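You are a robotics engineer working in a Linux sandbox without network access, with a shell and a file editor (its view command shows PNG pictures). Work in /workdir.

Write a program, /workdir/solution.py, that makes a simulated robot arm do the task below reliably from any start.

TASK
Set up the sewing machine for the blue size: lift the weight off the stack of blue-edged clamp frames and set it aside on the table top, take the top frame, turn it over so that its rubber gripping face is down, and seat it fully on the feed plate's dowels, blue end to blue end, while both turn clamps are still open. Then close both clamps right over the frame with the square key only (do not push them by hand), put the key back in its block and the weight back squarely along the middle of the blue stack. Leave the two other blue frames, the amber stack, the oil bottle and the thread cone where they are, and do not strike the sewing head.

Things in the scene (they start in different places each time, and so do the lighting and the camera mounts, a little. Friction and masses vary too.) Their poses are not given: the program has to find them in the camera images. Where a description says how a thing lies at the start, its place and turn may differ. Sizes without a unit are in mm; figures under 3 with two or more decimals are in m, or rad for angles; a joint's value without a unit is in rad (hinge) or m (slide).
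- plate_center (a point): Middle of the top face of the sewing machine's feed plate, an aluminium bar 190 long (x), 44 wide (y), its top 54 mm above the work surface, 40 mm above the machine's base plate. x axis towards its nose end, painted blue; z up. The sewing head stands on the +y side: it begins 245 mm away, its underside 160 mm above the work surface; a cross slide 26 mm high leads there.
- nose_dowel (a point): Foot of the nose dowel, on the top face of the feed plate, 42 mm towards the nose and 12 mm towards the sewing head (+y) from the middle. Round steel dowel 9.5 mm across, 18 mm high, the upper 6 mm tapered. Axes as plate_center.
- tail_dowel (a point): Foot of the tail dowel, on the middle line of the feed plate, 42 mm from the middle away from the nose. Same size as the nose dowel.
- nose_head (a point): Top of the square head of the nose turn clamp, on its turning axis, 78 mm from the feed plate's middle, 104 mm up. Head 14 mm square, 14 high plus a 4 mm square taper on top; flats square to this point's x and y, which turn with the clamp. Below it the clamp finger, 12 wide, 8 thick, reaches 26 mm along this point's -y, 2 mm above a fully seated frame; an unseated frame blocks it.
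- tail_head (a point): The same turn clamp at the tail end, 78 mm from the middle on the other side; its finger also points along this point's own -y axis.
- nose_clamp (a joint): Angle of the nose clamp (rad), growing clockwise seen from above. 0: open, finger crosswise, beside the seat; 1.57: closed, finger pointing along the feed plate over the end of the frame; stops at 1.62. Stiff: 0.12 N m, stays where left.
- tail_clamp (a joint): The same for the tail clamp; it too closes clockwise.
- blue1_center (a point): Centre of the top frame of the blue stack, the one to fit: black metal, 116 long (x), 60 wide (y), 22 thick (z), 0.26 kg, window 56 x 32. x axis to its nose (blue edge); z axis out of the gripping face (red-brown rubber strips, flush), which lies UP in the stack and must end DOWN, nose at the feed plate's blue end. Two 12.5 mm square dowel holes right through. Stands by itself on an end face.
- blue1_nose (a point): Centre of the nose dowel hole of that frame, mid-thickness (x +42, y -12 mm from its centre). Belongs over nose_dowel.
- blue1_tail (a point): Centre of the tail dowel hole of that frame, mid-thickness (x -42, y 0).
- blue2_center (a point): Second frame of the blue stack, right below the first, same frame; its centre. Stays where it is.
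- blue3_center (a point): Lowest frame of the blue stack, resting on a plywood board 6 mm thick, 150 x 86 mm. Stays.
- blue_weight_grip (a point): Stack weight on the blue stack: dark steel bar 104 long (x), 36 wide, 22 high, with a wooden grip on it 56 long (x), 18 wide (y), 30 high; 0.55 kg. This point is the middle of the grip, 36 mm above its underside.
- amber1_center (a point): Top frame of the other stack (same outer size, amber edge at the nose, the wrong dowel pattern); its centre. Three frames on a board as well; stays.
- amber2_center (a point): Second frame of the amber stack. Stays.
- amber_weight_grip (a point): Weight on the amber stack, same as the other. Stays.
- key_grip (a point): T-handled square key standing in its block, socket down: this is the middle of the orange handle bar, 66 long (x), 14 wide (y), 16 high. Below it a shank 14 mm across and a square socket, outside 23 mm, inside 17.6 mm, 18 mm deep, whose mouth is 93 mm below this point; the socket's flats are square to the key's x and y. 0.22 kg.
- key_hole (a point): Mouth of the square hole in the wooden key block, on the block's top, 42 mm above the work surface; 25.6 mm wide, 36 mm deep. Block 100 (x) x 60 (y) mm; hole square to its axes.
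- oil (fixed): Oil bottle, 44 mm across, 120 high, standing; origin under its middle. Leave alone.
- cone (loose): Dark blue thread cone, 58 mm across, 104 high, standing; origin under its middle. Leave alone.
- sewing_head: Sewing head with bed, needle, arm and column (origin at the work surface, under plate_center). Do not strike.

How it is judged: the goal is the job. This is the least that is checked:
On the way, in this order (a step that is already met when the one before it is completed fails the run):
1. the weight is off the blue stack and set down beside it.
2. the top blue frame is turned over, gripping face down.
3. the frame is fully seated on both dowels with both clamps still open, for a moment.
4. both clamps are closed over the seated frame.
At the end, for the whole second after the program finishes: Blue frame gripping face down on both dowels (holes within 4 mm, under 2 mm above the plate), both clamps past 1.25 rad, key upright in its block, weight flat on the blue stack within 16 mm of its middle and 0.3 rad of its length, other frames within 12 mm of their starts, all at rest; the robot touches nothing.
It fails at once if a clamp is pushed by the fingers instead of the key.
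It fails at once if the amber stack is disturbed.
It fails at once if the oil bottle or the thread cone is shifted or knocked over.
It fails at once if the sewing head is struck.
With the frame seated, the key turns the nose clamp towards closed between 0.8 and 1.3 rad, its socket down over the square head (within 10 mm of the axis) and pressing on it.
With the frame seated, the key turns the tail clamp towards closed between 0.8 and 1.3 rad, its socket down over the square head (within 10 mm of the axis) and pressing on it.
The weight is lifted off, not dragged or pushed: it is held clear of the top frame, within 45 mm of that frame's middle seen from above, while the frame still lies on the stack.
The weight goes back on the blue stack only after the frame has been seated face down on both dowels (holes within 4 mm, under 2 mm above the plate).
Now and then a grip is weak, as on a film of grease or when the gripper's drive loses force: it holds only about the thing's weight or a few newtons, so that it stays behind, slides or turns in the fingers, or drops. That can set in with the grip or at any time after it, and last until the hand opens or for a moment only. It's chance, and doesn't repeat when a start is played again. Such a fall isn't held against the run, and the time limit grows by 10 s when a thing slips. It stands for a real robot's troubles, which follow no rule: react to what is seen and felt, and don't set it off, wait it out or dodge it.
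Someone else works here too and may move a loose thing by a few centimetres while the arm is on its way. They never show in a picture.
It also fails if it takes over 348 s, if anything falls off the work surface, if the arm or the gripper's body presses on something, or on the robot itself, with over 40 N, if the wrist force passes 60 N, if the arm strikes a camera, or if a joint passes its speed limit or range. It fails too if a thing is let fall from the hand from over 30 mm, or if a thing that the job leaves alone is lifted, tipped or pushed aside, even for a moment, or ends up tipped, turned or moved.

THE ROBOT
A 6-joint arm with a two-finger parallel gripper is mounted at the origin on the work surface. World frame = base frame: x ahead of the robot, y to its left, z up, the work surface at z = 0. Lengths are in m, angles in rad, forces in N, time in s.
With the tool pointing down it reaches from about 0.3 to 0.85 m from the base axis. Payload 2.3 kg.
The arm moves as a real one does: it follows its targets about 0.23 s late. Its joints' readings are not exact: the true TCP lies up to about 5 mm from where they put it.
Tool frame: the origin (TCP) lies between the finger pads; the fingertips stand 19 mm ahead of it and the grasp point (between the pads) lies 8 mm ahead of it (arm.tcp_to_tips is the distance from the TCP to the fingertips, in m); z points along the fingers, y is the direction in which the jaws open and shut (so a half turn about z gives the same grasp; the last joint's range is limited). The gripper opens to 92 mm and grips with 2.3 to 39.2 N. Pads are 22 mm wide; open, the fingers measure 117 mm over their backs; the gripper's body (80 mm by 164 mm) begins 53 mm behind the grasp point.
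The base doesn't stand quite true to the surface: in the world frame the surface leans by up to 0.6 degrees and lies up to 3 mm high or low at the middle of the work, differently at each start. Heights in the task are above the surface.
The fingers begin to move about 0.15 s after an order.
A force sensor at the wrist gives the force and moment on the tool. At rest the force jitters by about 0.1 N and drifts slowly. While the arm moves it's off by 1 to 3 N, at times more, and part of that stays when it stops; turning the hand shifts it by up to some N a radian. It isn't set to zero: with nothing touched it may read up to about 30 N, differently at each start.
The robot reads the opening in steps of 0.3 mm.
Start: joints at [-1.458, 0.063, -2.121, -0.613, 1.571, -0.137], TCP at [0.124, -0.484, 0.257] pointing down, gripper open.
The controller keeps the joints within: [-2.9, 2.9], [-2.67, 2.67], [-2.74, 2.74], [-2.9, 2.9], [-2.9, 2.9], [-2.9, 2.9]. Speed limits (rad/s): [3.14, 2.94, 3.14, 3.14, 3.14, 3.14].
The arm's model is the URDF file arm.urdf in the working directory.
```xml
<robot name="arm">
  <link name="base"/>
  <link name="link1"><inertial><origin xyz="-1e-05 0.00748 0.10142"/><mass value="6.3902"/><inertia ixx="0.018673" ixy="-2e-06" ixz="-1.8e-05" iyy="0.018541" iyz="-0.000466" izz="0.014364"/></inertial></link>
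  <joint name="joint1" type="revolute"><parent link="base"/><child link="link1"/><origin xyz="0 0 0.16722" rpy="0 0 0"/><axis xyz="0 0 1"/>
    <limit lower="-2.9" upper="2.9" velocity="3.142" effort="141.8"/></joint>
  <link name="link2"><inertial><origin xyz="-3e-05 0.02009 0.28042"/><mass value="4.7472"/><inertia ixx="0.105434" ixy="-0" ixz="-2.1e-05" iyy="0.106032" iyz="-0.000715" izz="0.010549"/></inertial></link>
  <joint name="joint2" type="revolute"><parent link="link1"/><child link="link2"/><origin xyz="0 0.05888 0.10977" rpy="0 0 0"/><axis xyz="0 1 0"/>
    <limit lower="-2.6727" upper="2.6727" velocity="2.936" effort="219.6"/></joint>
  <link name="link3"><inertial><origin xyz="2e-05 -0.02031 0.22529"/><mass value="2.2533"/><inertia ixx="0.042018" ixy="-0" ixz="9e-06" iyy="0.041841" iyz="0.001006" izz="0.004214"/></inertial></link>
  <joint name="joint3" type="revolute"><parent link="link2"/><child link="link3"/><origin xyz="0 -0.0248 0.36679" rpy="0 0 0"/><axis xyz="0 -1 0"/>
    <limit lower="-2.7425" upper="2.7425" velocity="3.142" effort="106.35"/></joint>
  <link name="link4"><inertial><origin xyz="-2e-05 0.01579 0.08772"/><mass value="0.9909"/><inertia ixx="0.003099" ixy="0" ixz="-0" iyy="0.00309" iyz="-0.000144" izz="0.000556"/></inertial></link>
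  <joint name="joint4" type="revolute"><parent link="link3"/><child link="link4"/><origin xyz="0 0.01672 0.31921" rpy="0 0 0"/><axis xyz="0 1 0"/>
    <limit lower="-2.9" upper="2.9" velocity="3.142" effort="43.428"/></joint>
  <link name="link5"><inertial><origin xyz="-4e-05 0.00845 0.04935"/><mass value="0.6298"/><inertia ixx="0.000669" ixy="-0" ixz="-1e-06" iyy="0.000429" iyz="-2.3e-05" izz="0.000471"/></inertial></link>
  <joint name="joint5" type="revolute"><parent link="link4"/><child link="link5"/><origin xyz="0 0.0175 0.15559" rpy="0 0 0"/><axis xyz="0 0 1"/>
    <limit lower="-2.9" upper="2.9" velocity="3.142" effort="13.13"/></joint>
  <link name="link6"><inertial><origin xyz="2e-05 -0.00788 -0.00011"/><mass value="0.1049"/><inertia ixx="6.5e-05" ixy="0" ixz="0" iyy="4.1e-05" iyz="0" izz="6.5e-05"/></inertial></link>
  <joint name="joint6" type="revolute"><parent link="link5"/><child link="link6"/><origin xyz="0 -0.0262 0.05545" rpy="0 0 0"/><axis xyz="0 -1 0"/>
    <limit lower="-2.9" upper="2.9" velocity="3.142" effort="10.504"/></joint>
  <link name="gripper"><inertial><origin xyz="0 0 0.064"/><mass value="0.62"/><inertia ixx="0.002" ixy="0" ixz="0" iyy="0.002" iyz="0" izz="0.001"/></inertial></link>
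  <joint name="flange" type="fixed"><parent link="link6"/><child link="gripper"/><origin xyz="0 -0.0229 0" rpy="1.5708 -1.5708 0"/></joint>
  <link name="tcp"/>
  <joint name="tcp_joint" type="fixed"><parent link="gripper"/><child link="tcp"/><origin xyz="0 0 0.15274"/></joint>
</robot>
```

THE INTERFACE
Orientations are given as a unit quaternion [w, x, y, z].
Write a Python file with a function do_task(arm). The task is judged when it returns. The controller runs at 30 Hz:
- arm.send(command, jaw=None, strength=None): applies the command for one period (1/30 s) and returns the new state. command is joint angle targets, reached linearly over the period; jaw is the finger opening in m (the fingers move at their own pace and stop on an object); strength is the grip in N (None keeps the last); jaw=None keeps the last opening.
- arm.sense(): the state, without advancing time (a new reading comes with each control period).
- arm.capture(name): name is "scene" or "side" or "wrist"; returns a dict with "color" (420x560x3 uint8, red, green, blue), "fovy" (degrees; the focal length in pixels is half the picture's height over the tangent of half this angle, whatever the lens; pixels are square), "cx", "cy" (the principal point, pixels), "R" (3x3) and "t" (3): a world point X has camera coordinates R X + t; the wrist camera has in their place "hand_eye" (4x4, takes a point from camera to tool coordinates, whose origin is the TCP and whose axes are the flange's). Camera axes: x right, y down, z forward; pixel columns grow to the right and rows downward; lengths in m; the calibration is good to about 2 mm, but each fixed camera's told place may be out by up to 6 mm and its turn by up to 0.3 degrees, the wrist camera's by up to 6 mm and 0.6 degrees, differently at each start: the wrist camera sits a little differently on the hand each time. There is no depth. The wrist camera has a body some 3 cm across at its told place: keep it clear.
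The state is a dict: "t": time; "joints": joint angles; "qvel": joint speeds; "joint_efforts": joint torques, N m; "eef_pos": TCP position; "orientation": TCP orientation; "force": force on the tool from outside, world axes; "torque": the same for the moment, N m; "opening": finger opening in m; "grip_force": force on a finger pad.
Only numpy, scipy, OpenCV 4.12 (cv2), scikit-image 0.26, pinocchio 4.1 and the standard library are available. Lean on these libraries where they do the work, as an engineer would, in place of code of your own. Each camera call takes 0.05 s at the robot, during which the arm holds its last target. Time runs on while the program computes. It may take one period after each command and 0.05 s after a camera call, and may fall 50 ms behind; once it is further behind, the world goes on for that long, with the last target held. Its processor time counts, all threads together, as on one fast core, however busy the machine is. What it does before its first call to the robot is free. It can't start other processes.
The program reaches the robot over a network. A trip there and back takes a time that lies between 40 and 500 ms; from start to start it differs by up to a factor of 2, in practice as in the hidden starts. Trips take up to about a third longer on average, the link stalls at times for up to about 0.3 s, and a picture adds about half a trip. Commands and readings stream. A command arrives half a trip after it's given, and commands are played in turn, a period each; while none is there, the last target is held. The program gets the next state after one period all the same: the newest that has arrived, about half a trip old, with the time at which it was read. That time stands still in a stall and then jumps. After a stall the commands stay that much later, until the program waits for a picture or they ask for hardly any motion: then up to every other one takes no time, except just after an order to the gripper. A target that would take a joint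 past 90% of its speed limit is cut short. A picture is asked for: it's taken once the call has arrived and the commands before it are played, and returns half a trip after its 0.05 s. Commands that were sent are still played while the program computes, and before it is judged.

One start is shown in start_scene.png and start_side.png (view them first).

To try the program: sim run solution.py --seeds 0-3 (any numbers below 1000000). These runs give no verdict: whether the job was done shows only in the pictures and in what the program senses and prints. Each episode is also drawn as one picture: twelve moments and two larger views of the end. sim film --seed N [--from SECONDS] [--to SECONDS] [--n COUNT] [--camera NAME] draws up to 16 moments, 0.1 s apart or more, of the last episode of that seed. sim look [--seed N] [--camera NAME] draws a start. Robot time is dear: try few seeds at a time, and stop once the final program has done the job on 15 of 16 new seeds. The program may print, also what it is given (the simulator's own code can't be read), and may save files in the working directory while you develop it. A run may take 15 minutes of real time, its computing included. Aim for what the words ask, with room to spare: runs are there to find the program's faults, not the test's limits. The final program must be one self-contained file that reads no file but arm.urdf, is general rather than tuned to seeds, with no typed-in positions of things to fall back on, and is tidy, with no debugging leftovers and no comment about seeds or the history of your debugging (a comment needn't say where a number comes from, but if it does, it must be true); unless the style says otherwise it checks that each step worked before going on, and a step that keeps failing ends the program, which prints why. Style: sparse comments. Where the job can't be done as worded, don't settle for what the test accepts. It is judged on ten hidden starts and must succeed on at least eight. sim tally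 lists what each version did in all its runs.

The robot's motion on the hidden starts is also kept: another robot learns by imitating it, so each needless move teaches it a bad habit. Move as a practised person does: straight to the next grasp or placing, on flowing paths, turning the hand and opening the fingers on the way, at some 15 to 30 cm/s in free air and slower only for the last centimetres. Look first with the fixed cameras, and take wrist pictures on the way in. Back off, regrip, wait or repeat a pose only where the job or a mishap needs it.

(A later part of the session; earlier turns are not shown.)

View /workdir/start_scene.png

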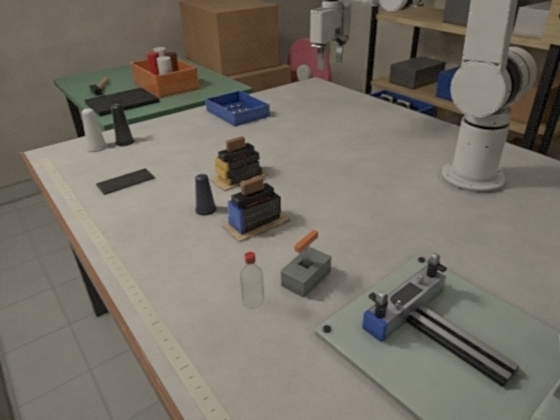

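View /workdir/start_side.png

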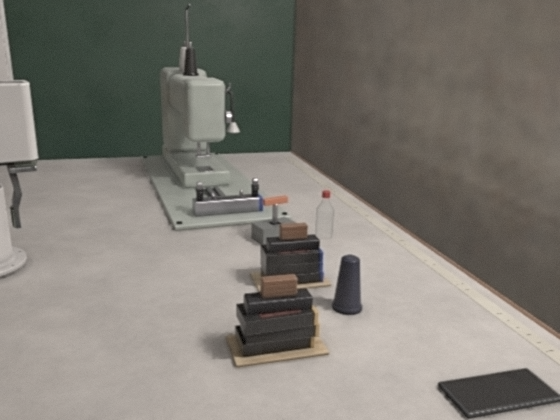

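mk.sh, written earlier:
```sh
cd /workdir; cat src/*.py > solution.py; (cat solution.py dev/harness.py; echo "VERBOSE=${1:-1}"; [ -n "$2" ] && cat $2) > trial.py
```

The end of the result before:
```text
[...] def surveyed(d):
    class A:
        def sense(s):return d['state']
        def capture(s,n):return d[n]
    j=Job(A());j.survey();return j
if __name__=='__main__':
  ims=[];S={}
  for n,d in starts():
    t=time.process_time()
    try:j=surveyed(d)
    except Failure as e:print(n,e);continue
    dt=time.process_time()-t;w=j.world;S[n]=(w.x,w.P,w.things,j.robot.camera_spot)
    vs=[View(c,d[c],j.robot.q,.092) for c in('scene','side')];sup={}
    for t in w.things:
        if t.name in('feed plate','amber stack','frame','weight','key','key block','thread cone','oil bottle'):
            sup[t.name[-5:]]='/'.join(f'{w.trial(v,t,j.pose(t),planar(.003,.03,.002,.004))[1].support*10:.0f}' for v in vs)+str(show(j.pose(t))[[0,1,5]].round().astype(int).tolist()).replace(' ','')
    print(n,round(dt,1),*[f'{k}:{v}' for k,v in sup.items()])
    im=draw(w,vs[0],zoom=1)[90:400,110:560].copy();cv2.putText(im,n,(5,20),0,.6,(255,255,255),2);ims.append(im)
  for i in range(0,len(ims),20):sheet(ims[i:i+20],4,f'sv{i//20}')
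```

```bash
cd /workdir && PYTHONPATH=dev python - <<'E'
from ed import *
s=open('src/f_job.py').read()
a=s.index('    def spots_beside_stack(self):');b=s.index('    def plan_standing(self):')
s=s[:a]+'''    def spots_beside_stack(self):
        """Poses for the weight that leave room to turn the frame over."""
        self.world.things.remove(self.weight)
        standing = self.plan_standing()
        self.world.things.append(self.weight)
        stack = self.pose(self.pile)
        places = stack[:3, 3] * [1, 1, 0] + [(r * np.cos(a), r * np.sin(a), 0) for r in (0.16, 0.19, 0.22, 0.25, 0.28)
                                             for a in np.arange(24) * np.pi / 12]
        good = (np.abs(norm(places, axis=1) - 0.5) < 0.14) & self.free(places, self.weight, 0.1)
        for T in [self.pose(self.plate)] + ([standing[1]] if standing else []):
            good &= norm(places - T[:3, 3], axis=1) > TURNING_ROOM
        return [level(p, heading(stack[:3, 0]) + yaw) for p in places[good] for yaw in (0, np.pi)]

'''.replace("""        for T in [self.pose(self.plate)] + ([standing[1]] if standing else []):
            good &= norm(places - T[:3, 3], axis=1) > TURNING_ROOM
""","""        if standing:
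            good &= norm(places - standing[1][:3, 3], axis=1) > TURNING_ROOM
""")+s[b:]
s=s.replace('TURNING_ROOM = 0.42','TURNING_ROOM = 0.23')
open('src/f_job.py','w').write(s)
E
sh dev/mk.sh 0; sed -i 's/if x:j.w=x\[0\].width/if x:j.w=x[0].width/' dev/dry.py; python dev/dry.py | cut -c1-175 > /tmp/d.txt; cat /tmp/d.txt
```

```text
g0 78s len 4.70 vmax 0.30 qd 1.8 q6 13.4 [-1.0,2.3] cpu 0.2 clr 6@9 f0 w0 f0 f1 f1 k0 w0 | 0 2 0 8 8 0 0 0 0 0 3 0 0 '' d=190 w[ 369. -496.] p[ 503. -361.] st[347.  42.] [[547
g1 79s len 4.72 vmax 0.30 qd 1.7 q6 14.0 [-1.3,2.0] cpu 0.2 clr 6@9 f0 w0 f0 f1 f1 k0 w0 | 0 2 0 8s 8 0 0 0 0 0 3 0 0 '' d=190 w[ 327. -519.] p[ 461. -385.] st[350.  -0.] [[53
g2 77s len 4.66 vmax 0.30 qd 1.6 q6 15.0 [-1.1,2.7] cpu 0.2 clr 8@7 f0 w0 f0 f1 f1 k0 w0 | 0 2 0 3 5 0 0 0 0 0 3 0 0 '' d=190 w[ 306. -527.] p[ 471. -432.] st[379. -93.] [[586
g3 76s len 4.22 vmax 0.29 qd 1.8 q6 14.6 [-1.1,2.2] cpu 0.3 clr 6@9 f0 w0 f0 f1 f1 k0 w0 | 0 2 0 5 5 2 0 0 0 0 0 0 0 '' d=159 w[ 417. -212.] p[ 458. -366.] st[387.  47.] [[621
g4 77s len 4.74 vmax 0.30 qd 1.8 q6 14.8 [-1.1,2.6] cpu 0.2 clr 8@7 f0 w0 f0 f1 f1 k0 w0 | 0 2 0 12s 8s 2 0 0 0 0 3 0 0 '' d=190 w[ 372. -463.] p[ 536. -368.] st[387.  47.] [[
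g5 78s len 4.47 vmax 0.28 qd 1.8 q6 13.0 [-1.1,2.2] cpu 0.2 clr 6@9 f0 w0 f0 f1 f1 k0 w0 | 0 5 0 3 5 2 0 0 0 0 0 2 0 '' d=189 w[ 358. -232.] p[ 541. -183.] st[387.  47.] [[494
g6 79s len 5.11 vmax 0.29 qd 1.8 q6 12.4 [-1.1,2.2] cpu 0.5 clr 8@7 f0 w0 f0 f1 f1 k0 w0 | 0 2 0 0 0 0 0 0 0 0 0 0 0 '' d=280 w[ 361. -265.] p[ 632. -193.] st[350.  -0.] [[548
g7 79s len 4.91 vmax 0.32 qd 1.7 q6 14.9 [-1.3,2.2] cpu 0.2 clr 6@9 f0 w0 f0 f1 f1 k0 w0 | 0 5 0 8 8 2 0 0 0 0 3 2 0 '' d=190 w[ 324. -470.] p[ 488. -375.] st[347.  42.] [[553
g15 78s len 4.98 vmax 0.31 qd 1.8 q6 13.9 [-1.2,2.1] cpu 0.1 clr 7@9 f0 w0 f0 f1 f1 k0 w0 | 0 3 0 12s 3 0 0 0 0 0 3 0 0 '' d=220 w[ 324. -507.] p[ 514. -397.] st[340.  83.] [[
g16 78s len 4.57 vmax 0.28 qd 1.8 q6 14.0 [-1.1,2.2] cpu 0.2 clr 8@7 f0 w0 f0 f1 f1 k0 w0 | 0 5 0 3 5 2 0 0 0 0 0 2 0 '' d=191 w[ 397. -226.] p[ 581. -176.] st[347.  42.] [[50
g17 77s len 4.53 vmax 0.30 qd 1.8 q6 13.5 [-1.2,2.1] cpu 0.2 clr 8@7 f0 w0 f0 f1 f1 k0 w0 | 0 3 0 3 5 0 0 0 0 0 0 0 0 '' d=191 w[ 398. -327.] p[ 533. -192.] st[347.  42.] [[55
g18 78s len 4.72 vmax 0.31 qd 1.7 q6 14.7 [-1.3,2.2] cpu 0.3 clr 6@9 f0 w0 f0 f1 f1 k0 w0 | 0 5 0 5 12s 0 0 0 0 0 3 2 0 '' d=190 w[ 318. -460.] p[ 482. -365.] st[347. -42.] [[
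g19 78s len 4.70 vmax 0.28 qd 1.8 q6 13.0 [-1.1,2.2] cpu 0.3 clr 7@9 f0 w0 f0 f1 f1 k0 w0 | 0 5 0 3 12s 0 0 0 0 0 0 2 0 '' d=190 w[ 440. -205.] p[ 623. -155.] st[347.  42.] [[
g20 77s len 4.53 vmax 0.28 qd 1.8 q6 12.7 [-1.2,2.2] cpu 0.2 clr 8@7 f0 w0 f0 f1 f1 k0 w0 | 0 5 0 3 5 0 0 0 0 0 0 2 0 '' d=189 w[ 444. -209.] p[ 627. -160.] st[347.  42.] [[50
g21 78s len 4.60 vmax 0.29 qd 1.7 q6 13.8 [-1.1,2.2] cpu 0.3 clr 8@7 f0 w0 f0 f1 f1 k0 w0 | 0 2 0 5 8 0 0 0 0 0 3 0 0 '' d=160 w[ 437. -308.] p[ 479. -462.] st[427. -51.] [[60
g22 78s len 4.68 vmax 0.33 qd 1.7 q6 14.9 [-1.3,2.1] cpu 0.3 clr 6@9 f0 w0 f0 f1 f1 k0 w0 | 0 5 0 5 5 0 0 0 0 0 3 2 0 '' d=190 w[ 352. -507.] p[ 517. -412.] st[ 418. -102.] [[
g23 78s len 4.97 vmax 0.32 qd 1.8 q6 15.7 [-1.5,2.2] cpu 0.2 clr 8@7 f0 w0 f0 f1 f1 k0 w0 | 0 5 0 12s 8s 2 0 0 0 0 3 2 0 '' d=191 w[ 357. -485.] p[ 492. -350.] st[387.  47.] [
g24 79s len 4.90 vmax 0.30 qd 1.8 q6 12.6 [-1.1,2.2] cpu 0.4 clr 7@9 f0 w0 f0 f1 f1 k0 w0 | 0 8 0 0 2 0 0 0 0 0 0 5 0 '' d=280 w[ 343. -318.] p[ 614. -246.] st[427. -51.] [[52
g25 78s len 4.55 vmax 0.29 qd 1.8 q6 13.8 [-1.2,2.1] cpu 0.2 clr 8@7 f0 w0 f0 f1 f1 k0 w0 | 0 5 0 3 3 0 0 0 0 0 0 2 0 '' d=190 w[ 351. -300.] p[ 515. -205.] st[347.  42.] [[52
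g26 78s len 4.62 vmax 0.29 qd 1.7 q6 12.4 [-1.3,2.1] cpu 0.4 clr 6@9 f0 w0 f0 f1 f1 k0 w0 | 0 2 0 2 0 3 0 0 0 0 0 0 0 '' d=228 w[ 418. -102.] p[ 620. -208.] st[ 289. -198.] [[
g27 78s len 4.57 vmax 0.30 qd 1.8 q6 12.8 [-1.0,2.3] cpu 0.2 clr 7@9 f0 w0 f0 f1 f1 k0 w0 | 0 3 0 3 12s 2 0 0 0 0 0 0 0 '' d=190 w[ 404. -248.] p[ 568. -153.] st[347.  42.] [[
g28 78s len 4.44 vmax 0.30 qd 1.7 q6 13.4 [-1.3,2.1] cpu 0.2 clr 6@9 f0 w0 f0 f1 f1 k0 w0 | 0 2 0 3 8 0 0 0 0 0 3 0 0 '' d=160 w[ 349. -467.] p[ 429. -328.] st[ 365. -137.] [[
g29 78s len 4.58 vmax 0.29 qd 1.8 q6 13.5 [-1.1,2.2] cpu 0.4 clr 7@9 f0 w0 f0 f1 f1 k0 w0 | 0 2 0 5 8s 2 0 0 0 0 0 0 0 '' d=220 w[ 362. -318.] p[ 553. -208.] st[427. -51.] [[5
g30 78s len 4.76 vmax 0.31 qd 1.8 q6 14.0 [-1.2,2.1] cpu 0.4 clr 8@7 f0 w0 f0 f1 f1 k0 w0 | 0 3 0 8 5 0 0 0 0 0 3 0 0 '' d=190 w[ 392. -484.] p[ 526. -350.] st[347. -42.] [[56
g31 79s len 5.07 vmax 0.33 qd 1.7 q6 14.3 [-1.2,2.1] cpu 0.2 clr 8@7 f0 w0 f0 f1 f1 k0 w0 | 0 5 0 12s 8 0 0 0 0 0 3 2 0 '' d=190 w[ 382. -467.] p[ 547. -372.] st[390.  -0.] [[
g32 78s len 4.80 vmax 0.30 qd 1.8 q6 14.2 [-1.1,2.2] cpu 0.2 clr 8@7 f0 w0 f0 f1 f1 k0 w0 | 0 2 0 12s 5 0 0 0 0 0 3 0 0 '' d=190 w[ 403. -488.] p[ 537. -354.] st[387.  47.] [[
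g33 76s len 4.67 vmax 0.31 qd 1.4 q6 13.1 [-1.3,2.6] cpu 0.2 clr 8@7 f0 w0 f0 f1 f1 k0 w0 | 0 3 0 8 3 0 0 0 0 2 3 0 0 '' d=220 w[ 377. -515.] p[ 533. -360.] st[347.  42.] [[59
g34 77s len 4.44 vmax 0.28 qd 1.8 q6 11.7 [-1.1,2.2] cpu 0.2 clr 8@7 f0 w0 f0 f1 f1 k0 w0 | 0 5 0 3 12s 0 0 0 0 2 0 2 0 '' d=190 w[ 455. -199.] p[ 645. -199.] st[347.  42.] [[
g35 78s len 4.79 vmax 0.29 qd 1.8 q6 13.5 [-1.2,2.6] cpu 0.3 clr 8@7 f0 w0 f0 f1 f1 k0 w0 | 0 2 0 2 2 0 0 0 0 2 0 0 0 '' d=280 w[ 329. -304.] p[ 599. -231.] st[427. -51.] [[49
g36 77s len 4.62 vmax 0.28 qd 1.8 q6 12.2 [-1.1,2.2] cpu 0.2 clr 8@7 f0 w0 f0 f1 f1 k0 w0 | 0 5 0 3 3 0 0 0 0 0 0 2 0 '' d=190 w[ 451. -200.] p[ 641. -200.] st[347.  42.] [[55
g37 78s len 4.80 vmax 0.31 qd 1.5 q6 12.5 [-1.1,2.6] cpu 0.3 clr 8@7 f0 w0 f0 f1 f1 k0 w0 | 0 3 0 12s 8 2 0 0 0 2 3 0 0 '' d=220 w[ 332. -494.] p[ 523. -384.] st[347.  42.] [[
g38 79s len 4.96 vmax 0.29 qd 1.7 q6 14.4 [-1.0,2.2] cpu 0.3 clr 8@7 f0 w0 f0 f1 f1 k0 w0 | 0 2 0 8 8 0 0 0 0 0 3 0 0 '' d=220 w[ 342. -499.] p[ 533. -389.] st[427. -51.] [[59
52490 79s len 4.89 vmax 0.30 qd 1.7 q6 13.7 [-1.0,2.3] cpu 0.3 clr 8@7 f0 w0 f0 f1 f1 k0 w0 | 0 2 0 2 5 0 0 0 0 0 3 0 0 '' d=190 w[ 330. -498.] p[ 495. -403.] st[387. -47.] [[
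53972 78s len 4.85 vmax 0.29 qd 1.7 q6 13.3 [-1.1,2.2] cpu 0.7 clr 6@9 f0 w0 f0 f1 f1 k0 w0 | 0 2 0 3 5 0 0 0 0 0 0 0 0 '' d=280 w[ 334. -313.] p[ 605. -241.] st[ 328. -123.] 
54293 77s len 4.39 vmax 0.29 qd 1.7 q6 11.2 [-1.2,2.1] cpu 0.4 clr 7@9 f0 w0 f0 f1 f1 k0 w0 | 0 2 0 3 0 3 0 0 0 0 0 0 0 '' d=210 w[430.  -0.] p[ 566. -160.] st[ 328. -123.] [[
54813 78s len 4.61 vmax 0.28 qd 1.8 q6 13.4 [-1.0,2.3] cpu 0.1 clr 8@7 f0 w0 f0 f1 f1 k0 w0 | 0 5 0 3 8s 2 0 0 0 0 0 2 0 '' d=189 w[ 341. -266.] p[ 524. -217.] st[347.  42.] [
56036 78s len 4.57 vmax 0.28 qd 1.8 q6 14.1 [-1.2,2.1] cpu 0.3 clr 7@9 f0 w0 f0 f1 f1 k0 w0 | 0 5 0 3 5 0 0 0 0 0 0 2 0 '' d=190 w[ 349. -270.] p[ 533. -221.] st[347.  42.] [[
56341 77s len 4.61 vmax 0.32 qd 1.8 q6 14.9 [-1.3,2.2] cpu 0.3 clr 6@9 f0 w0 f0 f1 f1 k0 w0 | 0 5 0 8s 5s 0 0 0 0 0 0 2 0 '' d=190 w[ 350. -486.] p[ 514. -391.] st[347. -42.] 
56647 78s len 4.77 vmax 0.28 qd 1.7 q6 12.4 [-1.2,2.1] cpu 0.3 clr 8@7 f0 w0 f0 f1 f1 k0 w0 | 0 5 0 3 5s 0 0 0 0 0 0 2 0 '' d=190 w[ 419. -186.] p[ 603. -235.] st[350.  -0.] [
56849 77s len 4.76 vmax 0.32 qd 1.8 q6 14.9 [-1.2,2.2] cpu 0.2 clr 8@7 f0 w0 f0 f1 f1 k0 w0 | 0 5 0 8 5 0 0 0 0 0 3 2 0 '' d=190 w[ 323. -493.] p[ 488. -398.] st[347.  42.] [[
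57212 78s len 4.90 vmax 0.30 qd 1.8 q6 13.6 [-1.1,2.2] cpu 0.4 clr 8@7 f0 w0 f0 f1 f1 k0 w0 | 0 2 0 12s 3 0 0 0 0 0 3 0 0 '' d=190 w[ 386. -479.] p[ 521. -345.] st[347.  42.]
```

```bash
cd /workdir && PYTHONPATH=dev python - <<'E'
from ed import *
edit('src/f_job.py',("for r in (0.16, 0.19, 0.22, 0.25, 0.28)","for r in np.arange(0.16, 0.41, 0.03)"),
("(np.abs(norm(places, axis=1) - 0.5) < 0.14) & self.free(places, self.weight, 0.1)","(np.abs(norm(places, axis=1) - 0.49) < 0.15) & self.free(places, self.weight, 0.1)"),
("self.spots_beside_stack() or self.spots(weight, (0, np.pi), 0.09)]","self.spots_beside_stack()]"))
E
sh dev/mk.sh 0; python dev/dry.py | cut -c1-175 > /tmp/d.txt; awk '{print $1,$2,$4,$6,$13,$15}' /tmp/d.txt | paste - - - ; grep -o "'.*" /tmp/d.txt | cut -c1-70 | paste - -
cat > dev/t30.py <<'E'
from sv import *
ims=[]
for i,(n,d) in enumerate(starts()):
    if i%5:continue
    for c in('scene','side'):
        v=View(c,d[c],np.zeros(6),.09);im=d[c]['color'][...,::-1].copy()
        for r in(.34,.64):
            P=np.array([(r*np.cos(a),r*np.sin(a),0) for a in np.linspace(-1.15,0,20)]);uv=v.project(carry(inv(v.mount),P))
            for p in uv:cv2.circle(im,tuple(int(x) for x in p),2,(0,0,255),-1)
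        if c=='scene' or i in(0,10):ims.append(im)
    print(n,v.mount[:3,3].round(2))
sheet(ims[:12],4)
E
python dev/t30.py
```

View /workdir/pics/z.png

```text
g0 78s 4.70 0.30 0.2 6@9	g1 79s 4.72 0.30 0.2 6@9	g2 77s 4.66 0.30 0.4 8@7
g3 76s 4.22 0.29 0.2 6@9	g4 77s 4.74 0.30 0.2 8@7	g5 78s 4.47 0.28 0.2 6@9
g6 81s 5.65 0.35 0.4 8@7	g7 79s 4.91 0.32 0.2 6@9	g15 78s 4.98 0.31 0.3 7@9
g16 78s 4.57 0.28 0.2 8@7	g17 77s 4.53 0.30 0.2 8@7	g18 78s 4.72 0.31 0.3 6@9
g19 78s 4.70 0.28 0.2 7@9	g20 77s 4.53 0.28 0.2 8@7	g21 78s 4.60 0.29 0.4 8@7
g22 78s 4.68 0.33 0.3 6@9	g23 78s 4.97 0.32 0.3 8@7	g24 80s 5.40 0.34 0.4 7@9
g25 78s 4.55 0.29 0.1 8@7	g26 80s 5.45 0.35 0.4 6@9	g27 78s 4.57 0.30 0.2 7@9
g28 78s 4.44 0.30 0.3 6@9	g29 78s 4.58 0.29 0.5 7@9	g30 78s 4.76 0.31 0.5 8@7
g31 79s 5.07 0.33 0.2 8@7	g32 78s 4.80 0.30 0.3 8@7	g33 76s 4.67 0.31 0.3 8@7
g34 77s 4.44 0.28 0.2 8@7	g35 81s 5.58 0.35 0.4 8@7	g36 77s 4.62 0.28 0.3 8@7
g37 78s 4.80 0.31 0.4 8@7	g38 79s 4.96 0.29 0.6 8@7	52490 79s 4.89 0.30 0.5 8@7
53972 80s 5.42 0.35 0.5 6@9	54293 79s 4.97 0.29 0.9 7@9	54813 78s 4.61 0.28 0.2 8@7
56036 78s 4.57 0.28 0.5 7@9	56341 77s 4.61 0.32 0.4 6@9	56647 78s 4.77 0.28 0.3 8@7
56849 77s 4.76 0.32 0.4 8@7	57212 78s 4.90 0.30 0.5 8@7	
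'' d=190 w[ 369. -496.] p[ 503. -361.] st[347.  42.] [[547	'' d=190 w[ 327. -519.] p[ 461. -385.] st[350.  -0.] [[53
'' d=190 w[ 306. -527.] p[ 471. -432.] st[379. -93.] [[586	'' d=159 w[ 417. -212.] p[ 458. -366.] st[387.  47.] [[621
'' d=190 w[ 372. -463.] p[ 536. -368.] st[387.  47.] [[	'' d=189 w[ 358. -232.] p[ 541. -183.] st[387.  47.] [[494
'' d=370 w[ 370. -454.] p[ 632. -193.] st[427. -51.] [	'' d=190 w[ 324. -470.] p[ 488. -375.] st[347.  42.] [[553
'' d=220 w[ 324. -507.] p[ 514. -397.] st[340.  83.] [[	'' d=191 w[ 397. -226.] p[ 581. -176.] st[347.  42.] [[50
'' d=191 w[ 398. -327.] p[ 533. -192.] st[347.  42.] [[55	'' d=190 w[ 318. -460.] p[ 482. -365.] st[347. -42.] [[
'' d=190 w[ 440. -205.] p[ 623. -155.] st[347.  42.] [[	'' d=189 w[ 444. -209.] p[ 627. -160.] st[347.  42.] [[50
'' d=160 w[ 437. -308.] p[ 479. -462.] st[427. -51.] [[60	'' d=190 w[ 352. -507.] p[ 517. -412.] st[ 418. -102.] [[
'' d=191 w[ 357. -485.] p[ 492. -350.] st[387.  47.] [	'' d=340 w[ 373. -486.] p[ 614. -246.] st[427. -51.] 
'' d=190 w[ 351. -300.] p[ 515. -205.] st[347.  42.] [[52	'' d=400 w[ 337. -490.] p[ 620. -208.] st[ 418. -102.
'' d=190 w[ 404. -248.] p[ 568. -153.] st[347.  42.] [[	'' d=160 w[ 349. -467.] p[ 429. -328.] st[ 365. -137.] [[
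'' d=220 w[ 362. -318.] p[ 553. -208.] st[427. -51.] [[5	'' d=190 w[ 392. -484.] p[ 526. -350.] st[347. -42.] [[56
'' d=190 w[ 382. -467.] p[ 547. -372.] st[390.  -0.] [[	'' d=190 w[ 403. -488.] p[ 537. -354.] st[387.  47.] [[
'' d=220 w[ 377. -515.] p[ 533. -360.] st[347.  42.] [[59	'' d=190 w[ 455. -199.] p[ 645. -199.] st[347.  42.] [[
'' d=400 w[ 317. -514.] p[ 599. -231.] st[427. -51.] 	'' d=190 w[ 451. -200.] p[ 641. -200.] st[347.  42.] [[55
'' d=220 w[ 332. -494.] p[ 523. -384.] st[347.  42.] [[	'' d=220 w[ 342. -499.] p[ 533. -389.] st[427. -51.] [[59
'' d=190 w[ 330. -498.] p[ 495. -403.] st[387. -47.] [[	'' d=371 w[ 343. -503.] p[ 605. -241.] st[ 418. -10
'' d=310 w[ 298. -315.] p[ 566. -160.] st[ 310. -162.] 	'' d=189 w[ 341. -266.] p[ 524. -217.] st[347.  42.] [
'' d=190 w[ 349. -270.] p[ 533. -221.] st[347.  42.] [[	'' d=190 w[ 350. -486.] p[ 514. -391.] st[347. -42.] 
'' d=190 w[ 419. -186.] p[ 603. -235.] st[350.  -0.] [	'' d=190 w[ 323. -493.] p[ 488. -398.] st[347.  42.] [[
'' d=190 w[ 386. -479.] p[ 521. -345.] st[347.  42.] 	
g0 [ 0.33 -1.13  0.46]
g5 [ 0.32 -1.14  0.45]
g17 [ 0.32 -1.14  0.45]
g22 [ 0.35 -1.13  0.44]
g27 [ 0.32 -1.16  0.46]
g32 [ 0.34 -1.16  0.46]
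g37 [ 0.35 -1.13  0.45]
54813 [ 0.33 -1.14  0.46]
57212 [ 0.32 -1.13  0.47]
```

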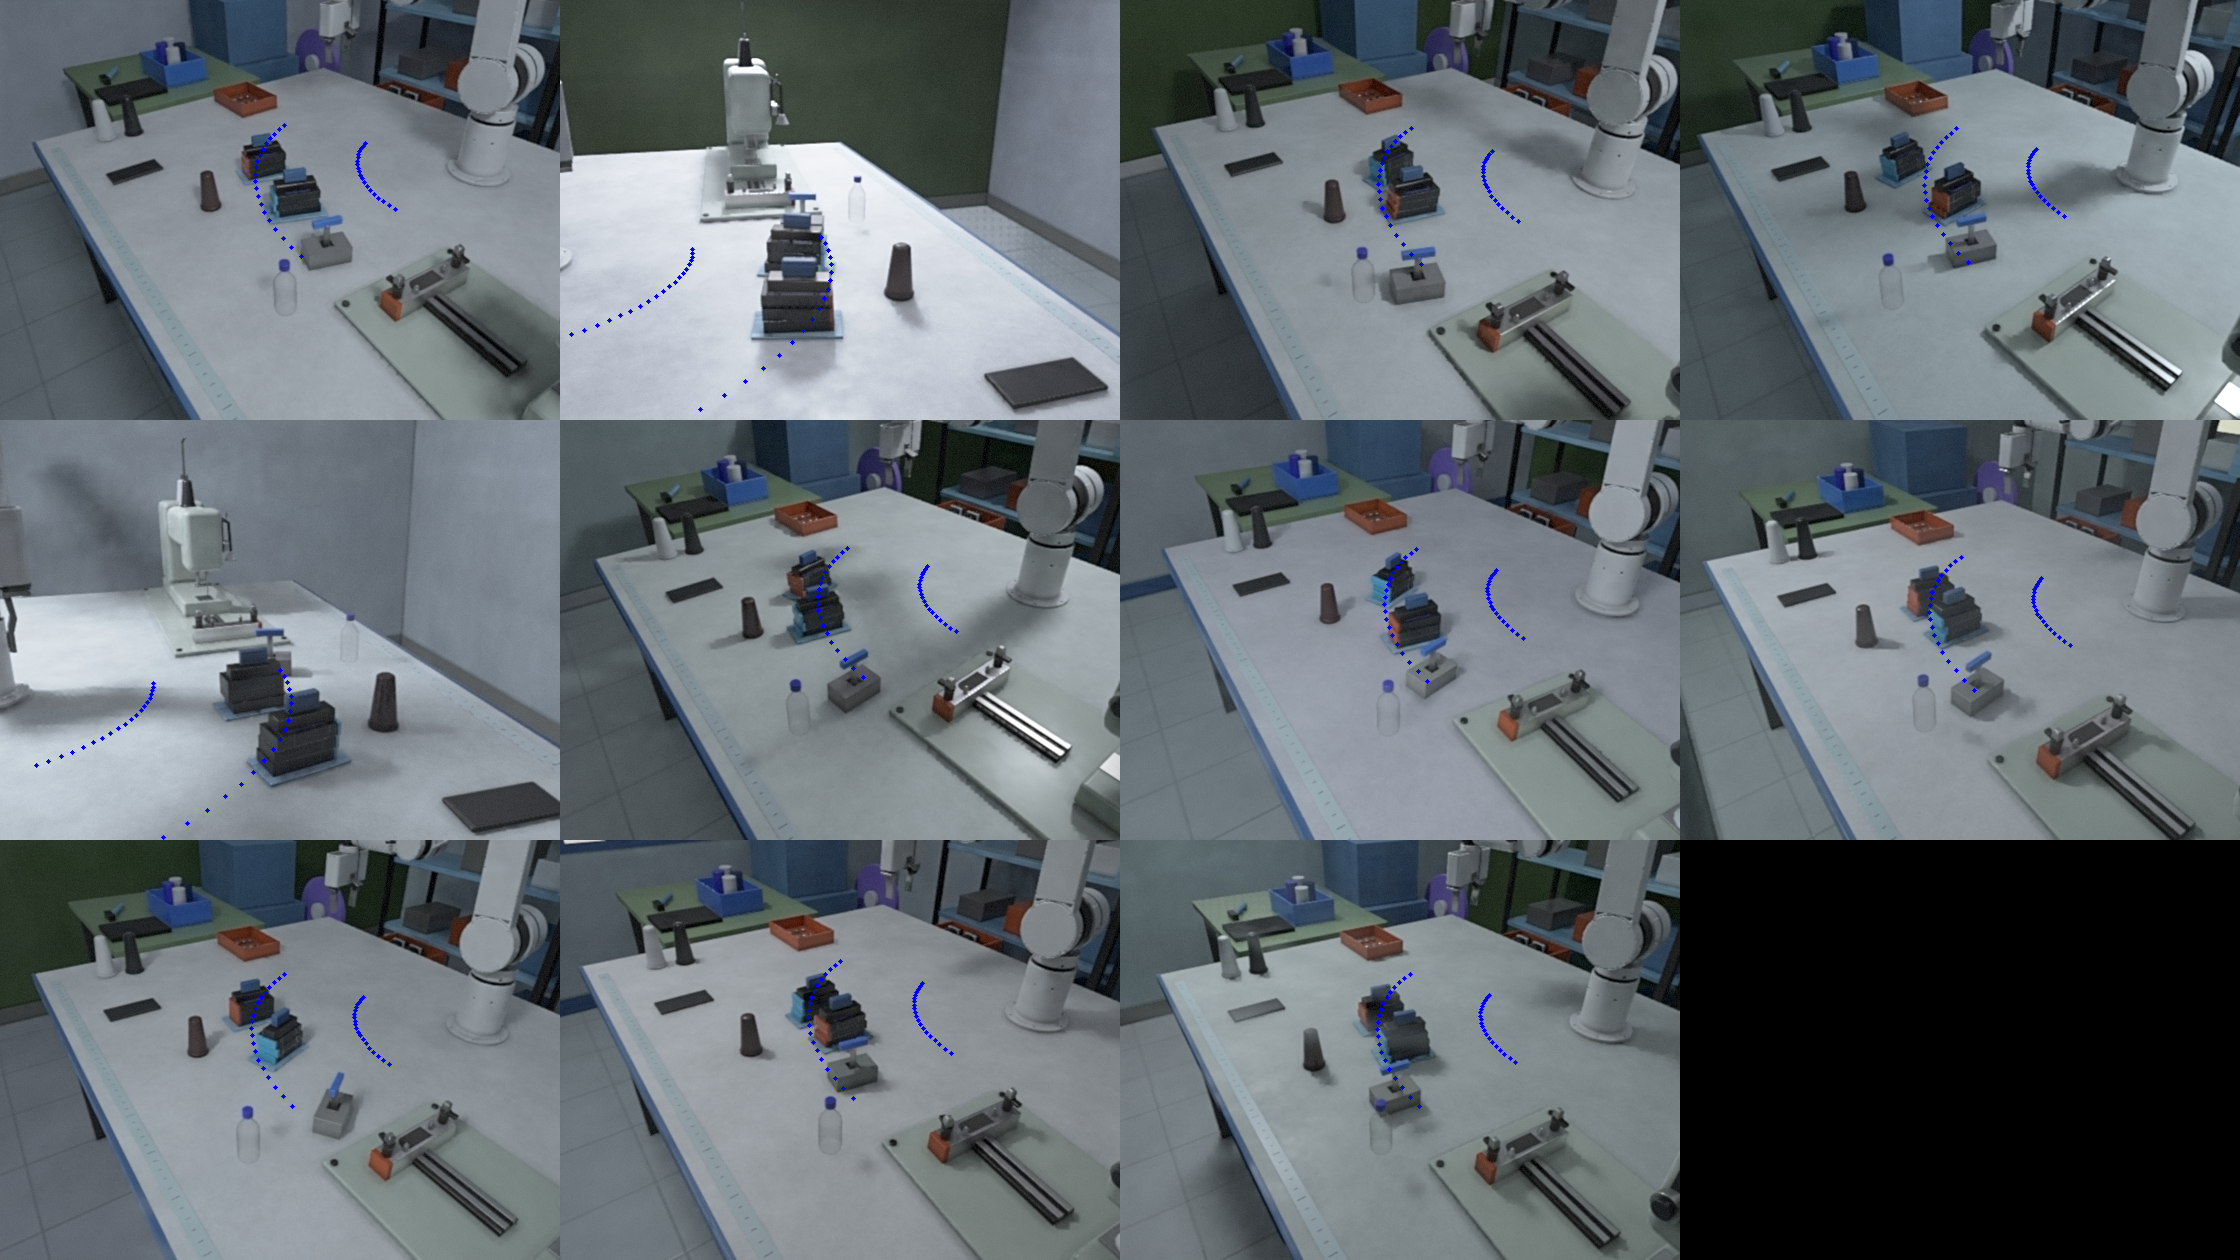

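```bash
cd /workdir && PYTHONPATH=dev python - <<'E'
s=open('src/f_job.py').read()
a=s.index('    def spots_beside_stack(self):');b=s.index('    def plan_standing(self):')
s=s[:a]+'''    def spots_beside_stack(self):
        """The poses for the weight nearest to the stack that leave room to turn the frame over."""
        self.world.things.remove(self.weight)
        standing = self.plan_standing()
        self.world.things.append(self.weight)
        stack = self.pose(self.pile)
        ring = np.array([(np.cos(a), np.sin(a), 0) for a in np.arange(48) * np.pi / 24])
        for radius in np.arange(0.17, 0.42, 0.02):
            places = stack[:3, 3] * [1, 1, 0] + radius * ring
            good = (np.abs(norm(places, axis=1) - 0.48) < 0.14) & self.free(places, self.weight, 0.1)
            if standing:
                good &= norm(places - standing[1][:3, 3], axis=1) > TURNING_ROOM
            if good.any():
                break
        return [level(p, heading(stack[:3, 0]) + yaw) for p in places[good] for yaw in (0, np.pi)]

'''+s[b:]
s=s.replace('TURNING_ROOM = 0.23','TURNING_ROOM = 0.22')
open('src/f_job.py','w').write(s)
E
sh dev/mk.sh 0; python dev/dry.py | cut -c1-195 > /tmp/d.txt; cat /tmp/d.txt
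```

```text
g0 78s len 4.62 vmax 0.30 qd 1.8 q6 13.2 [-1.0,2.3] cpu 0.2 clr 6@9 f0 w0 f0 f1 f1 k0 w0 | 0 2 0 8 8 0 0 0 0 0 3 0 0 '' d=170 w[ 383. -482.] p[ 503. -361.] st[347.  42.] [[547.0, -153.0], [600.0,
g1 79s len 4.72 vmax 0.30 qd 1.7 q6 14.0 [-1.3,2.0] cpu 0.2 clr 6@9 f0 w0 f0 f1 f1 k0 w0 | 0 2 0 8s 8 0 0 0 0 0 3 0 0 '' d=190 w[ 327. -519.] p[ 461. -385.] st[350.  -0.] [[531.0, -219.0], [684.0
g2 77s len 4.66 vmax 0.30 qd 1.6 q6 15.0 [-1.1,2.7] cpu 0.4 clr 8@7 f0 w0 f0 f1 f1 k0 w0 | 0 2 0 3 5 0 0 0 0 0 3 0 0 '' d=190 w[ 306. -527.] p[ 471. -432.] st[379. -93.] [[586.0, -161.0], [621.0,
g3 76s len 4.20 vmax 0.29 qd 1.8 q6 14.7 [-1.1,2.2] cpu 0.3 clr 6@4 f0 w0 f0 f1 f1 k0 w0 | 0 2 0 5 5 0 0 0 0 0 0 0 0 '' d=169 w[ 436. -198.] p[ 458. -366.] st[390.  -0.] [[621.0, -150.0], [651.0,
g4 77s len 4.76 vmax 0.30 qd 1.8 q6 14.8 [-1.1,2.6] cpu 0.2 clr 8@7 f0 w0 f0 f1 f1 k0 w0 | 0 2 0 12s 8s 2 0 0 0 0 3 0 0 '' d=190 w[ 386. -484.] p[ 536. -368.] st[387.  47.] [[544.0, -218.0], [597
g5 78s len 4.47 vmax 0.28 qd 1.8 q6 13.0 [-1.1,2.2] cpu 0.2 clr 6@9 f0 w0 f0 f1 f1 k0 w0 | 0 5 0 3 5 2 0 0 0 0 0 2 0 '' d=189 w[ 358. -232.] p[ 541. -183.] st[387.  47.] [[494.0, -349.0], [694.0,
g6 78s len 4.73 vmax 0.31 qd 1.8 q6 13.3 [-1.1,2.2] cpu 0.4 clr 5@4 f0 w0 f0 f1 f1 k0 w0 | 0 5 0 3 3 0 0 0 0 0 0 2 0 '' d=190 w[ 456. -265.] p[ 632. -193.] st[427. -51.] [[548.0, -379.0], [683.0,
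g7 79s len 4.91 vmax 0.32 qd 1.7 q6 14.9 [-1.3,2.2] cpu 0.3 clr 6@9 f0 w0 f0 f1 f1 k0 w0 | 0 5 0 8 8 2 0 0 0 0 3 2 0 '' d=190 w[ 324. -470.] p[ 488. -375.] st[347.  42.] [[553.0, -186.0], [701.0,
g15 78s len 4.86 vmax 0.32 qd 1.8 q6 13.6 [-1.2,2.1] cpu 0.2 clr 7@9 f0 w0 f0 f1 f1 k0 w0 | 0 5 0 12s 3 0 0 0 0 0 3 2 0 '' d=190 w[ 331. -447.] p[ 514. -397.] st[340.  83.] [[531.0, -152.0], [670
g16 78s len 4.58 vmax 0.29 qd 1.8 q6 14.2 [-1.1,2.2] cpu 0.2 clr 8@7 f0 w0 f0 f1 f1 k0 w0 | 0 5 0 3 5 2 0 0 0 0 0 2 0 '' d=191 w[ 405. -249.] p[ 581. -176.] st[347.  42.] [[501.0, -397.0], [651.0
g17 77s len 4.53 vmax 0.30 qd 1.8 q6 13.5 [-1.2,2.1] cpu 0.3 clr 8@7 f0 w0 f0 f1 f1 k0 w0 | 0 3 0 3 5 0 0 0 0 0 0 0 0 '' d=191 w[ 398. -327.] p[ 533. -192.] st[347.  42.] [[558.0, -420.0], [617.0
g18 78s len 4.72 vmax 0.31 qd 1.7 q6 14.7 [-1.3,2.2] cpu 0.3 clr 6@9 f0 w0 f0 f1 f1 k0 w0 | 0 5 0 5 12s 0 0 0 0 0 3 2 0 '' d=190 w[ 318. -460.] p[ 482. -365.] st[347. -42.] [[551.0, -169.0], [653
g19 78s len 4.72 vmax 0.30 qd 1.8 q6 13.1 [-1.1,2.2] cpu 0.3 clr 7@9 f0 w0 f0 f1 f1 k0 w0 | 0 5 0 3 12s 0 0 0 0 0 0 2 0 '' d=190 w[ 448. -228.] p[ 623. -155.] st[347.  42.] [[509.0, -375.0], [657
g20 77s len 4.54 vmax 0.30 qd 1.8 q6 12.8 [-1.2,2.2] cpu 0.2 clr 8@7 f0 w0 f0 f1 f1 k0 w0 | 0 5 0 3 5 0 0 0 0 0 0 2 0 '' d=190 w[ 452. -233.] p[ 627. -160.] st[347.  42.] [[500.0, -435.0], [644.0
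g21 77s len 4.58 vmax 0.29 qd 1.7 q6 13.6 [-1.1,2.2] cpu 0.5 clr 8@7 f0 w0 f0 f1 f1 k0 w0 | 0 2 0 5 3 0 0 0 0 0 3 0 0 '' d=170 w[ 435. -298.] p[ 479. -462.] st[387. -47.] [[601.0, -209.0], [670.0
g22 78s len 4.68 vmax 0.33 qd 1.7 q6 14.9 [-1.3,2.1] cpu 0.4 clr 6@9 f0 w0 f0 f1 f1 k0 w0 | 0 5 0 5 5 0 0 0 0 0 3 2 0 '' d=190 w[ 352. -507.] p[ 517. -412.] st[ 418. -102.] [[604.0, -226.0], [687
g23 78s len 4.82 vmax 0.29 qd 1.8 q6 14.8 [-1.3,2.2] cpu 0.3 clr 8@7 f0 w0 f0 f1 f1 k0 w0 | 0 5 0 12s 8s 2 0 0 0 0 5 5 0 '' d=170 w[ 357. -247.] p[ 492. -350.] st[387.  47.] [[530.0, -207.0], [63
g24 79s len 4.86 vmax 0.30 qd 1.8 q6 13.0 [-1.1,2.2] cpu 0.6 clr 7@9 f0 w0 f0 f1 f1 k0 w0 | 0 3 0 3 8 0 0 0 0 0 0 0 0 '' d=250 w[ 366. -279.] p[ 614. -246.] st[340. -83.] [[529.0, -377.0], [656.0
g25 78s len 4.55 vmax 0.29 qd 1.8 q6 13.8 [-1.2,2.1] cpu 0.2 clr 8@7 f0 w0 f0 f1 f1 k0 w0 | 0 5 0 3 3 0 0 0 0 0 0 2 0 '' d=190 w[ 351. -300.] p[ 515. -205.] st[347.  42.] [[523.0, -416.0], [663.0
g26 79s len 4.86 vmax 0.29 qd 1.7 q6 15.0 [-1.3,2.1] cpu 0.5 clr 6@9 f0 w0 f0 f1 f1 k0 w0 | 0 2 0 5 0 0 0 0 0 0 0 0 0 '' d=330 w[ 315. -334.] p[ 620. -208.] st[ 418. -102.] [[505.0, -390.0], [664
g27 78s len 4.57 vmax 0.30 qd 1.8 q6 12.8 [-1.0,2.3] cpu 0.2 clr 7@9 f0 w0 f0 f1 f1 k0 w0 | 0 3 0 3 12s 2 0 0 0 0 0 0 0 '' d=190 w[ 404. -248.] p[ 568. -153.] st[347.  42.] [[496.0, -367.0], [633
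g28 78s len 4.48 vmax 0.30 qd 1.7 q6 13.4 [-1.3,2.1] cpu 0.3 clr 6@9 f0 w0 f0 f1 f1 k0 w0 | 0 2 0 3 8 0 0 0 0 0 3 0 0 '' d=170 w[ 344. -475.] p[ 429. -328.] st[ 365. -137.] [[562.0, -145.0], [658
g29 77s len 4.47 vmax 0.28 qd 1.8 q6 12.8 [-1.1,2.2] cpu 1.1 clr 7@9 f0 w0 f0 f1 f1 k0 w0 | 0 5 0 3 2 0 0 0 0 0 0 2 0 '' d=190 w[ 369. -257.] p[ 553. -208.] st[340. -83.] [[535.0, -430.0], [592.0
g30 78s len 4.74 vmax 0.32 qd 1.8 q6 14.0 [-1.2,2.1] cpu 0.5 clr 8@7 f0 w0 f0 f1 f1 k0 w0 | 0 5 0 8 5 0 0 0 0 0 3 2 0 '' d=190 w[ 351. -423.] p[ 526. -350.] st[347. -42.] [[561.0, -187.0], [600.0
g31 79s len 5.07 vmax 0.33 qd 1.7 q6 14.3 [-1.2,2.1] cpu 0.3 clr 8@7 f0 w0 f0 f1 f1 k0 w0 | 0 5 0 12s 8 0 0 0 0 0 3 2 0 '' d=190 w[ 382. -467.] p[ 547. -372.] st[390.  -0.] [[565.0, -212.0], [693
g32 78s len 4.79 vmax 0.32 qd 1.8 q6 14.2 [-1.1,2.2] cpu 0.2 clr 8@7 f0 w0 f0 f1 f1 k0 w0 | 0 5 0 12s 5 0 0 0 0 0 3 2 0 '' d=189 w[ 362. -426.] p[ 537. -354.] st[387.  47.] [[551.0, -210.0], [654
g33 75s len 4.27 vmax 0.29 qd 1.4 q6 12.1 [-1.2,2.6] cpu 0.3 clr 8@7 f0 w0 f0 f1 f1 k0 w0 | 0 2 0 8 3 0 0 0 0 2 0 0 0 '' d=170 w[ 413. -239.] p[ 533. -360.] st[347.  42.] [[598.0, -198.0], [625.0
g34 77s len 4.44 vmax 0.28 qd 1.8 q6 11.7 [-1.1,2.2] cpu 0.2 clr 8@7 f0 w0 f0 f1 f1 k0 w0 | 0 5 0 3 12s 0 0 0 0 2 0 2 0 '' d=190 w[ 455. -199.] p[ 645. -199.] st[347.  42.] [[509.0, -369.0], [556
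g35 78s len 4.69 vmax 0.30 qd 1.8 q6 14.2 [-1.2,2.6] cpu 0.6 clr 8@7 f0 w0 f0 f1 f1 k0 w0 | 0 3 0 3 3 0 0 0 0 2 0 0 0 '' d=230 w[ 371. -261.] p[ 599. -231.] st[340. -83.] [[491.0, -422.0], [680.0
g36 77s len 4.62 vmax 0.28 qd 1.8 q6 12.2 [-1.1,2.2] cpu 0.3 clr 8@7 f0 w0 f0 f1 f1 k0 w0 | 0 5 0 3 3 0 0 0 0 0 0 2 0 '' d=190 w[ 451. -200.] p[ 641. -200.] st[347.  42.] [[552.0, -388.0], [648.0
g37 77s len 4.70 vmax 0.32 qd 1.5 q6 12.2 [-1.1,2.6] cpu 0.3 clr 8@7 f0 w0 f0 f1 f1 k0 w0 | 0 5 0 12s 8 2 0 0 0 2 3 2 0 '' d=191 w[ 347. -457.] p[ 523. -384.] st[347.  42.] [[548.0, -192.0], [594
g38 79s len 4.85 vmax 0.32 qd 1.7 q6 14.2 [-1.0,2.2] cpu 0.4 clr 8@7 f0 w0 f0 f1 f1 k0 w0 | 0 5 0 8 8 0 0 0 0 0 3 2 0 '' d=190 w[ 349. -438.] p[ 533. -389.] st[427. -51.] [[599.0, -198.0], [654.0
52490 79s len 4.89 vmax 0.30 qd 1.7 q6 13.7 [-1.0,2.3] cpu 0.6 clr 8@7 f0 w0 f0 f1 f1 k0 w0 | 0 2 0 2 5 0 0 0 0 0 3 0 0 '' d=190 w[ 330. -498.] p[ 495. -403.] st[387. -47.] [[585.0, -193.0], [682
53972 78s len 4.78 vmax 0.30 qd 1.7 q6 13.2 [-1.1,2.2] cpu 0.9 clr 6@9 f0 w0 f0 f1 f1 k0 w0 | 0 3 0 3 5 0 0 0 0 0 0 0 0 '' d=270 w[ 344. -311.] p[ 605. -241.] st[340. -83.] [[523.0, -396.0], [625
54293 80s len 5.38 vmax 0.29 qd 1.7 q6 12.9 [-1.2,2.1] cpu 0.8 clr 7@9 f0 w0 f0 f1 f1 k0 w0 | 0 2 0 5 3 5 0 0 0 0 0 0 0 '' d=290 w[ 315. -305.] p[ 566. -160.] st[ 127. -326.] [[470.0, -401.0], [6
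54813 78s len 4.61 vmax 0.28 qd 1.8 q6 13.4 [-1.0,2.3] cpu 0.3 clr 8@7 f0 w0 f0 f1 f1 k0 w0 | 0 5 0 3 8s 2 0 0 0 0 0 2 0 '' d=189 w[ 341. -266.] p[ 524. -217.] st[347.  42.] [[516.0, -344.0], [60
56036 78s len 4.59 vmax 0.29 qd 1.8 q6 14.2 [-1.2,2.1] cpu 0.4 clr 7@9 f0 w0 f0 f1 f1 k0 w0 | 0 5 0 3 5 0 0 0 0 0 0 2 0 '' d=190 w[ 357. -293.] p[ 533. -221.] st[347.  42.] [[496.0, -430.0], [665
56341 77s len 4.61 vmax 0.32 qd 1.8 q6 14.9 [-1.3,2.2] cpu 0.4 clr 6@9 f0 w0 f0 f1 f1 k0 w0 | 0 5 0 8s 5s 0 0 0 0 0 0 2 0 '' d=190 w[ 350. -486.] p[ 514. -391.] st[347. -42.] [[560.0, -242.0], [5
56647 77s len 4.58 vmax 0.30 qd 1.7 q6 12.5 [-1.2,2.1] cpu 0.3 clr 8@7 f0 w0 f0 f1 f1 k0 w0 | 0 2 0 5 5 0 0 0 0 0 0 0 0 '' d=171 w[518. -87.] p[ 603. -235.] st[347.  42.] [[530.0, -365.0], [677.0
56849 77s len 4.76 vmax 0.32 qd 1.8 q6 14.9 [-1.2,2.2] cpu 0.5 clr 8@7 f0 w0 f0 f1 f1 k0 w0 | 0 5 0 8 5 0 0 0 0 0 3 2 0 '' d=190 w[ 323. -493.] p[ 488. -398.] st[347.  42.] [[552.0, -211.0], [597
57212 78s len 4.90 vmax 0.30 qd 1.8 q6 13.6 [-1.1,2.2] cpu 0.5 clr 8@7 f0 w0 f0 f1 f1 k0 w0 | 0 2 0 12s 3 0 0 0 0 0 3 0 0 '' d=190 w[ 386. -479.] p[ 521. -345.] st[347.  42.] [[546.0, -193.0], [6
```

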